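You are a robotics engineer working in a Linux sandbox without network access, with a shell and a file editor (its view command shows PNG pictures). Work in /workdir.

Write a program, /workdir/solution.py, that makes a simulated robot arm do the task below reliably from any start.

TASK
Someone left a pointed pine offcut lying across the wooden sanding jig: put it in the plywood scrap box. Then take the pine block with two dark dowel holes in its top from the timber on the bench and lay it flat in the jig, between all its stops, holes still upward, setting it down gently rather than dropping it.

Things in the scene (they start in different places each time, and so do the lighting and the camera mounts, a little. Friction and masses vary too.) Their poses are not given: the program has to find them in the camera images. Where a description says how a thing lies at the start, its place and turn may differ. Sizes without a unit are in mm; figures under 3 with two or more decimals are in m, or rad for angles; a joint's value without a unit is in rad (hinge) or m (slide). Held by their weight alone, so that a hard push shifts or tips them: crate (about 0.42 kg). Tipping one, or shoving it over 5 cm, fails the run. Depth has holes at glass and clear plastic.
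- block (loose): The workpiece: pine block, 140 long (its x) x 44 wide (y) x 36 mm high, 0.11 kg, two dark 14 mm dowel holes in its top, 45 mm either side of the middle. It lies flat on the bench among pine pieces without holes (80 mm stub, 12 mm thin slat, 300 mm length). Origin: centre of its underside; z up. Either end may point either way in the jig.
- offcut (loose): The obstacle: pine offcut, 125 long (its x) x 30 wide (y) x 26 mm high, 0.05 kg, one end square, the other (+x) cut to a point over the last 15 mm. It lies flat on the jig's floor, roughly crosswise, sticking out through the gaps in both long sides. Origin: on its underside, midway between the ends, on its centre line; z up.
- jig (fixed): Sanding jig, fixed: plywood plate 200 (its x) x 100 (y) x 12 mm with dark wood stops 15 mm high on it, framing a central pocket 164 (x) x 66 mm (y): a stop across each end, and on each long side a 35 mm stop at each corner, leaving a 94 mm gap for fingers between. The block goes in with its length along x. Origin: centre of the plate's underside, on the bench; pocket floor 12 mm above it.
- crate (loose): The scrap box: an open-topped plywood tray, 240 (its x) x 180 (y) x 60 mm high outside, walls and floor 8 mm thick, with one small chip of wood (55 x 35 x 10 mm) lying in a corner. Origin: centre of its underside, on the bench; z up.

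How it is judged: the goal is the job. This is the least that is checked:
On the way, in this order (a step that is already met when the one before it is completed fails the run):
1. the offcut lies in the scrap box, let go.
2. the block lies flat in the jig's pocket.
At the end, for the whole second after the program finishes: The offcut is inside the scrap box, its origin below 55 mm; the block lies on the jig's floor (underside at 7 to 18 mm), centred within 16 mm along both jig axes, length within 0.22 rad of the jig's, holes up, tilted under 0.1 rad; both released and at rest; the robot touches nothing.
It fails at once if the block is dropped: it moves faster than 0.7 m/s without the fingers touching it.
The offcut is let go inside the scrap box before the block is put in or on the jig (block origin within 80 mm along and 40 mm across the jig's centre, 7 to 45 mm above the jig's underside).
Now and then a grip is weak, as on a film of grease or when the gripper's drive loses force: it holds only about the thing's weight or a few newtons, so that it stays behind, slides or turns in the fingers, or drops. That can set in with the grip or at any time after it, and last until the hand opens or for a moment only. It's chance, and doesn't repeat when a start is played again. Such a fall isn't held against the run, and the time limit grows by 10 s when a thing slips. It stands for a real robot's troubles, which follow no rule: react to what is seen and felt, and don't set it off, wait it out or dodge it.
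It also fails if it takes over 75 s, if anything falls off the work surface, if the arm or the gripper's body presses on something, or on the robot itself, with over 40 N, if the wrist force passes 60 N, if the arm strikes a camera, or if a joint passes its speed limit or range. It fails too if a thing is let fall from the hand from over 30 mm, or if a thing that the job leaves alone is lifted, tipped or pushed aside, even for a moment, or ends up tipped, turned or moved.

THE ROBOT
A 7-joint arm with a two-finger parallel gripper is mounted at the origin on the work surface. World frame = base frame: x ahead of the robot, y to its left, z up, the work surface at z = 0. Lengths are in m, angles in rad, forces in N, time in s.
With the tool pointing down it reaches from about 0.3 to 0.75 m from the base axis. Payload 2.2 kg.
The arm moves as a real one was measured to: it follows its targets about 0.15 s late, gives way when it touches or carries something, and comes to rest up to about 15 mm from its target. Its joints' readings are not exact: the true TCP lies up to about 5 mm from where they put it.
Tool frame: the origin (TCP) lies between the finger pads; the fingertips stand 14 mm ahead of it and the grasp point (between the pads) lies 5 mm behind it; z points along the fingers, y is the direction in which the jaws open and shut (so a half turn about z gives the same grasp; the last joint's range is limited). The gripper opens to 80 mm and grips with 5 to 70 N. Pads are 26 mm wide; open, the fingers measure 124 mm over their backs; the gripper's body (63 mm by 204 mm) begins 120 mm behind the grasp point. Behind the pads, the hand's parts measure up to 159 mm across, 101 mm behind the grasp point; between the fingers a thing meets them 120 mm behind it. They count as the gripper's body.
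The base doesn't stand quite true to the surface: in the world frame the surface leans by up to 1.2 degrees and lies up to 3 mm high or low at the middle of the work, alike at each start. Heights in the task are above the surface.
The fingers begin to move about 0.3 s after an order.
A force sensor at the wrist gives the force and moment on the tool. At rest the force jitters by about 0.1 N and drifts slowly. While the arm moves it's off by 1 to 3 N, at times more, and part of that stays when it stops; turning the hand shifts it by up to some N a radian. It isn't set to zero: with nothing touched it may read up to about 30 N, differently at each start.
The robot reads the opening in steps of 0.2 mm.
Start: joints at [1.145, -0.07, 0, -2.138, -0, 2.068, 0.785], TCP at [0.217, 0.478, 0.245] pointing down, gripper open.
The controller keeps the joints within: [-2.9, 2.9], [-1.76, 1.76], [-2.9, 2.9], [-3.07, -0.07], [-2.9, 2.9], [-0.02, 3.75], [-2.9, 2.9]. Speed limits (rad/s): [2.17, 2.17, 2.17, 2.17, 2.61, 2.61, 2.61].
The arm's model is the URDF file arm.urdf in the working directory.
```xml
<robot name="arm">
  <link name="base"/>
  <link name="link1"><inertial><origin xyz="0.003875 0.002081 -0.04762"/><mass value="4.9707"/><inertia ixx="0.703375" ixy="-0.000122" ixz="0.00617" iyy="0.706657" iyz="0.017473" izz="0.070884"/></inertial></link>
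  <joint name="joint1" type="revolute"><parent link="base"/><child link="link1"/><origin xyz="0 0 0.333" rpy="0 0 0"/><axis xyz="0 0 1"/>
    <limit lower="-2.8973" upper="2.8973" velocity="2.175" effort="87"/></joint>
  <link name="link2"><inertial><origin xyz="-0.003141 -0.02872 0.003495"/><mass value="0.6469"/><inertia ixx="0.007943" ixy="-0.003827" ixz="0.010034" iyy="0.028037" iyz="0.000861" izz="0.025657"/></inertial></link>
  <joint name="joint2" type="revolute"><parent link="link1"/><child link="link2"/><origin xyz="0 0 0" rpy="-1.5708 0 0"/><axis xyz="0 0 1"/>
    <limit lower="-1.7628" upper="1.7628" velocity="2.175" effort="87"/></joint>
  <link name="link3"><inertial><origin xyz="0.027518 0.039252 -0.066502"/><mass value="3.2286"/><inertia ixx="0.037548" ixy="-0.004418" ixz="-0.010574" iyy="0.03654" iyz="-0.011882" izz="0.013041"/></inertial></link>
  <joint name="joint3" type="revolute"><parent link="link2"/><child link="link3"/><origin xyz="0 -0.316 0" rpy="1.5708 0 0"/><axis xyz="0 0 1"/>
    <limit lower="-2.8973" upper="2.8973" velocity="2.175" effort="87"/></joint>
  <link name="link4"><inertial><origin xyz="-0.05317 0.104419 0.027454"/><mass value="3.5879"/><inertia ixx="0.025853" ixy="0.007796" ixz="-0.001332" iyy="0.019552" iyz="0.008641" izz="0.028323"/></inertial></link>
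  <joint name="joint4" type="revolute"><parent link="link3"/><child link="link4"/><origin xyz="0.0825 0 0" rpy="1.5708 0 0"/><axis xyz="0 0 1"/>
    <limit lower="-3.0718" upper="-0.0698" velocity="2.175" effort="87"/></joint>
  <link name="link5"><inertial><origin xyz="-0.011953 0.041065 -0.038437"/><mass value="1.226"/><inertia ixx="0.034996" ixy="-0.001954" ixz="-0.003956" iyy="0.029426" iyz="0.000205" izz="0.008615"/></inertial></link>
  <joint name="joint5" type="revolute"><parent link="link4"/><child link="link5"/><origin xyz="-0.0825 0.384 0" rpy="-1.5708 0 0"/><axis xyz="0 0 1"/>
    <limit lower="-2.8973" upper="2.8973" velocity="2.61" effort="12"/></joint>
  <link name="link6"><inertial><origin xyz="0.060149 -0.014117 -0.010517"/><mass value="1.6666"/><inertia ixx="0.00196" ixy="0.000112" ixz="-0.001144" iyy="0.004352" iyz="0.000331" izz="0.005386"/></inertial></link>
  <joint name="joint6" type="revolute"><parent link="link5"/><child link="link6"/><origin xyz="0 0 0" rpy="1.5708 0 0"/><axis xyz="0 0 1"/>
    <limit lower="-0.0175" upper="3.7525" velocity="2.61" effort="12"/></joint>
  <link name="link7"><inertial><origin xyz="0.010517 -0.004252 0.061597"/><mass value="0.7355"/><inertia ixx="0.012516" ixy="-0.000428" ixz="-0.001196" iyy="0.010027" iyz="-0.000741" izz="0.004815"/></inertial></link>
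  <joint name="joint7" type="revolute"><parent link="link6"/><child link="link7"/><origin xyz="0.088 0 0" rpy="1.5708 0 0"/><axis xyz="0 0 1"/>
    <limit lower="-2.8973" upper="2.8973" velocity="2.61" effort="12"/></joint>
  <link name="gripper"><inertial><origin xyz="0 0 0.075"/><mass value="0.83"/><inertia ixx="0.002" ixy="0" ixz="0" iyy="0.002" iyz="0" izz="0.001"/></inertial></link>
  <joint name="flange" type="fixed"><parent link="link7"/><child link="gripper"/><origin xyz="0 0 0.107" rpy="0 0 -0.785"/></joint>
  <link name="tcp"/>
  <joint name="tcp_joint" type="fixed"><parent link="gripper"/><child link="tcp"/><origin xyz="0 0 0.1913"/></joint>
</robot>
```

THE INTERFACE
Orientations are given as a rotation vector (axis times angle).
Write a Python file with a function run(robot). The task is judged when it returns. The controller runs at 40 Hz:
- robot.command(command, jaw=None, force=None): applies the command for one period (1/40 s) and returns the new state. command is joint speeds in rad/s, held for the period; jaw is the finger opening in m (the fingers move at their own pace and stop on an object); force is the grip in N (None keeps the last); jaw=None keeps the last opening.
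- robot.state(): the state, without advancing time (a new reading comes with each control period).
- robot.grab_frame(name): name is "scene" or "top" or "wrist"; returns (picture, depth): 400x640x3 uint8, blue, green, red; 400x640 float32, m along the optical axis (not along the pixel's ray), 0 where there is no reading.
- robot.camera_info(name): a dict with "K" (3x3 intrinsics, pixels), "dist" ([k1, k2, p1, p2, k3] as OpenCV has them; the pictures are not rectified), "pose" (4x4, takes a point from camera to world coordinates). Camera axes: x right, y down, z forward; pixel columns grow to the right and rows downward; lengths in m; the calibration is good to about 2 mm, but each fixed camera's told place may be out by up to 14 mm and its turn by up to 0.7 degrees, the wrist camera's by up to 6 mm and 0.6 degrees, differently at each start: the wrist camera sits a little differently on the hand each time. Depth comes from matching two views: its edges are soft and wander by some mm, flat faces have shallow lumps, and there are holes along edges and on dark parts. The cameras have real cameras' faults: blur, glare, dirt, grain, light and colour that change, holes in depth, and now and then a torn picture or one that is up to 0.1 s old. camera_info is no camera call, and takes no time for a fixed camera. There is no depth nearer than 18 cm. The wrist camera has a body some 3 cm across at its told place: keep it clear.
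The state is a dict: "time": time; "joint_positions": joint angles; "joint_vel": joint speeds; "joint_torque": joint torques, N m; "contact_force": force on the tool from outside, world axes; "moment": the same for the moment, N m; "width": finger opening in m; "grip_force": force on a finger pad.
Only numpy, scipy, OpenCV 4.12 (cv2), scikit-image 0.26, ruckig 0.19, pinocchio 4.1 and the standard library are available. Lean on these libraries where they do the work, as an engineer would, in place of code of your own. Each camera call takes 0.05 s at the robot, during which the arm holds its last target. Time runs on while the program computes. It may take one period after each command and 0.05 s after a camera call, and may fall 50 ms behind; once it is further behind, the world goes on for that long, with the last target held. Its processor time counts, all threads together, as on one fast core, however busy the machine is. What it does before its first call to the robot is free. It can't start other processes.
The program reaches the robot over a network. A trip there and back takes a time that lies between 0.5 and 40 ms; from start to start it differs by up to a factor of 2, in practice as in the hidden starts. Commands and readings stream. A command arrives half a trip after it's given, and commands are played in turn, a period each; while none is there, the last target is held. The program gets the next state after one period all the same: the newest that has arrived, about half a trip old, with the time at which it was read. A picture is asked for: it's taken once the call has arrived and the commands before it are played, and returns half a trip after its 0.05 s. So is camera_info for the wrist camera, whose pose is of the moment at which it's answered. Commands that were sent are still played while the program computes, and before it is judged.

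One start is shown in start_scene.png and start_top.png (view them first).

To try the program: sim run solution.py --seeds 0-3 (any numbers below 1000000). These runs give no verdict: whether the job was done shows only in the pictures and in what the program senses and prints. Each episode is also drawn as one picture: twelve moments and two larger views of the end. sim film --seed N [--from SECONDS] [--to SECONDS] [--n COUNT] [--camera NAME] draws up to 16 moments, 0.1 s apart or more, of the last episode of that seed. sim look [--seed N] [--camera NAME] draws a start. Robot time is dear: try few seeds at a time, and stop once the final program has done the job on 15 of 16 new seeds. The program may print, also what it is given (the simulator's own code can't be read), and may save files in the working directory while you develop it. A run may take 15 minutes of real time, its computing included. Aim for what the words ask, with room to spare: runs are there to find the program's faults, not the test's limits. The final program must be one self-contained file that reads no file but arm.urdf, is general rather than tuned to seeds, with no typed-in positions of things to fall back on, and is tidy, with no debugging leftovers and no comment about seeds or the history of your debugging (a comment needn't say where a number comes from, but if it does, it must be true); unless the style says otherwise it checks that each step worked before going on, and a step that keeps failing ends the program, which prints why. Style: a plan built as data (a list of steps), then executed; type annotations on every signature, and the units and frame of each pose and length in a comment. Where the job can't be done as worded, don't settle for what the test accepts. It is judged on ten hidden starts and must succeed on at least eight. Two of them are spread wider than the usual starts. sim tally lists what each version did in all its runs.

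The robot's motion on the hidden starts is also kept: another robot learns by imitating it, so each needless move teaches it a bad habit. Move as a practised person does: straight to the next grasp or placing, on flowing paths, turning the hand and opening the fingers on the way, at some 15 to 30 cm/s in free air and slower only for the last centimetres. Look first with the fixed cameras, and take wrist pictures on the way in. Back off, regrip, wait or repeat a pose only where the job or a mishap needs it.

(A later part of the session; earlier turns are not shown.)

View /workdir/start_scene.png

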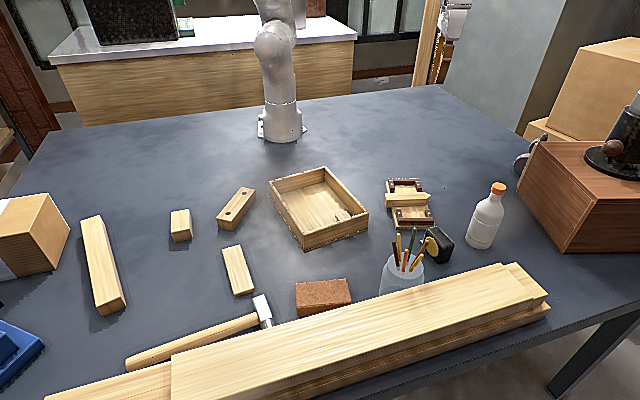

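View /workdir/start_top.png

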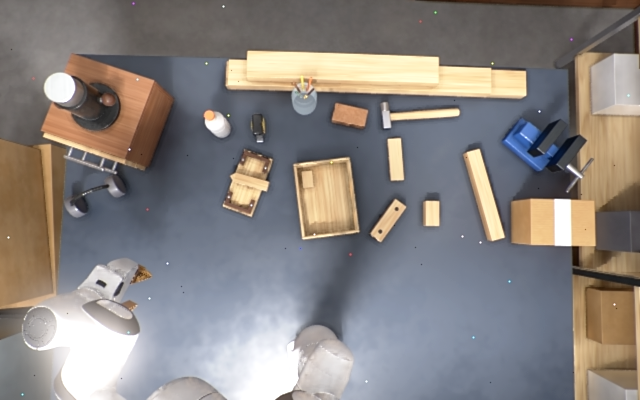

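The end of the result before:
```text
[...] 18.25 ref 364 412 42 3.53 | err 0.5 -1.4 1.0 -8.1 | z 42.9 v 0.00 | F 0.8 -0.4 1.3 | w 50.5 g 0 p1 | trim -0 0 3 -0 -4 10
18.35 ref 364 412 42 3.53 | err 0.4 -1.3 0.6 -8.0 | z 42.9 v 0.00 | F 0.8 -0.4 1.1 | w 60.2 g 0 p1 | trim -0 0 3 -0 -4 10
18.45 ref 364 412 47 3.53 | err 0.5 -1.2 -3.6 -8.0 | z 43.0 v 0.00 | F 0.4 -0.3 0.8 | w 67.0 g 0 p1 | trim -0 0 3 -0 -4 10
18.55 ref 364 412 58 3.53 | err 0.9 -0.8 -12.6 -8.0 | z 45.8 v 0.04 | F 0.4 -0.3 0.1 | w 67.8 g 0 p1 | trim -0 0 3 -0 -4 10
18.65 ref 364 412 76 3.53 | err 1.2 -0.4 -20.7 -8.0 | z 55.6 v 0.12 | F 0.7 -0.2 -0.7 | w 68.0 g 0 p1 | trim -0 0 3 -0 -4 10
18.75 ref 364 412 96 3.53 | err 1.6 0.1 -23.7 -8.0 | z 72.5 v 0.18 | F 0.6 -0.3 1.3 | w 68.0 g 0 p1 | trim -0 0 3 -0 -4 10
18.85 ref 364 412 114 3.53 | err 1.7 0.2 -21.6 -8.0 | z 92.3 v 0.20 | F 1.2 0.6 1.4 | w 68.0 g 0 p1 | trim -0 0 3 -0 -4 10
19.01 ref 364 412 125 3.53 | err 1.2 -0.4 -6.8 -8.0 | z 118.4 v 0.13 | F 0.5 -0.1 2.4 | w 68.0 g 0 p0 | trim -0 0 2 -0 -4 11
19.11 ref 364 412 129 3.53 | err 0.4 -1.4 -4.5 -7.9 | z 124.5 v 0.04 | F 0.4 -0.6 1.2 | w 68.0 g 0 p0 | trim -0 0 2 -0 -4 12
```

View /workdir/pics/film_15_1.png

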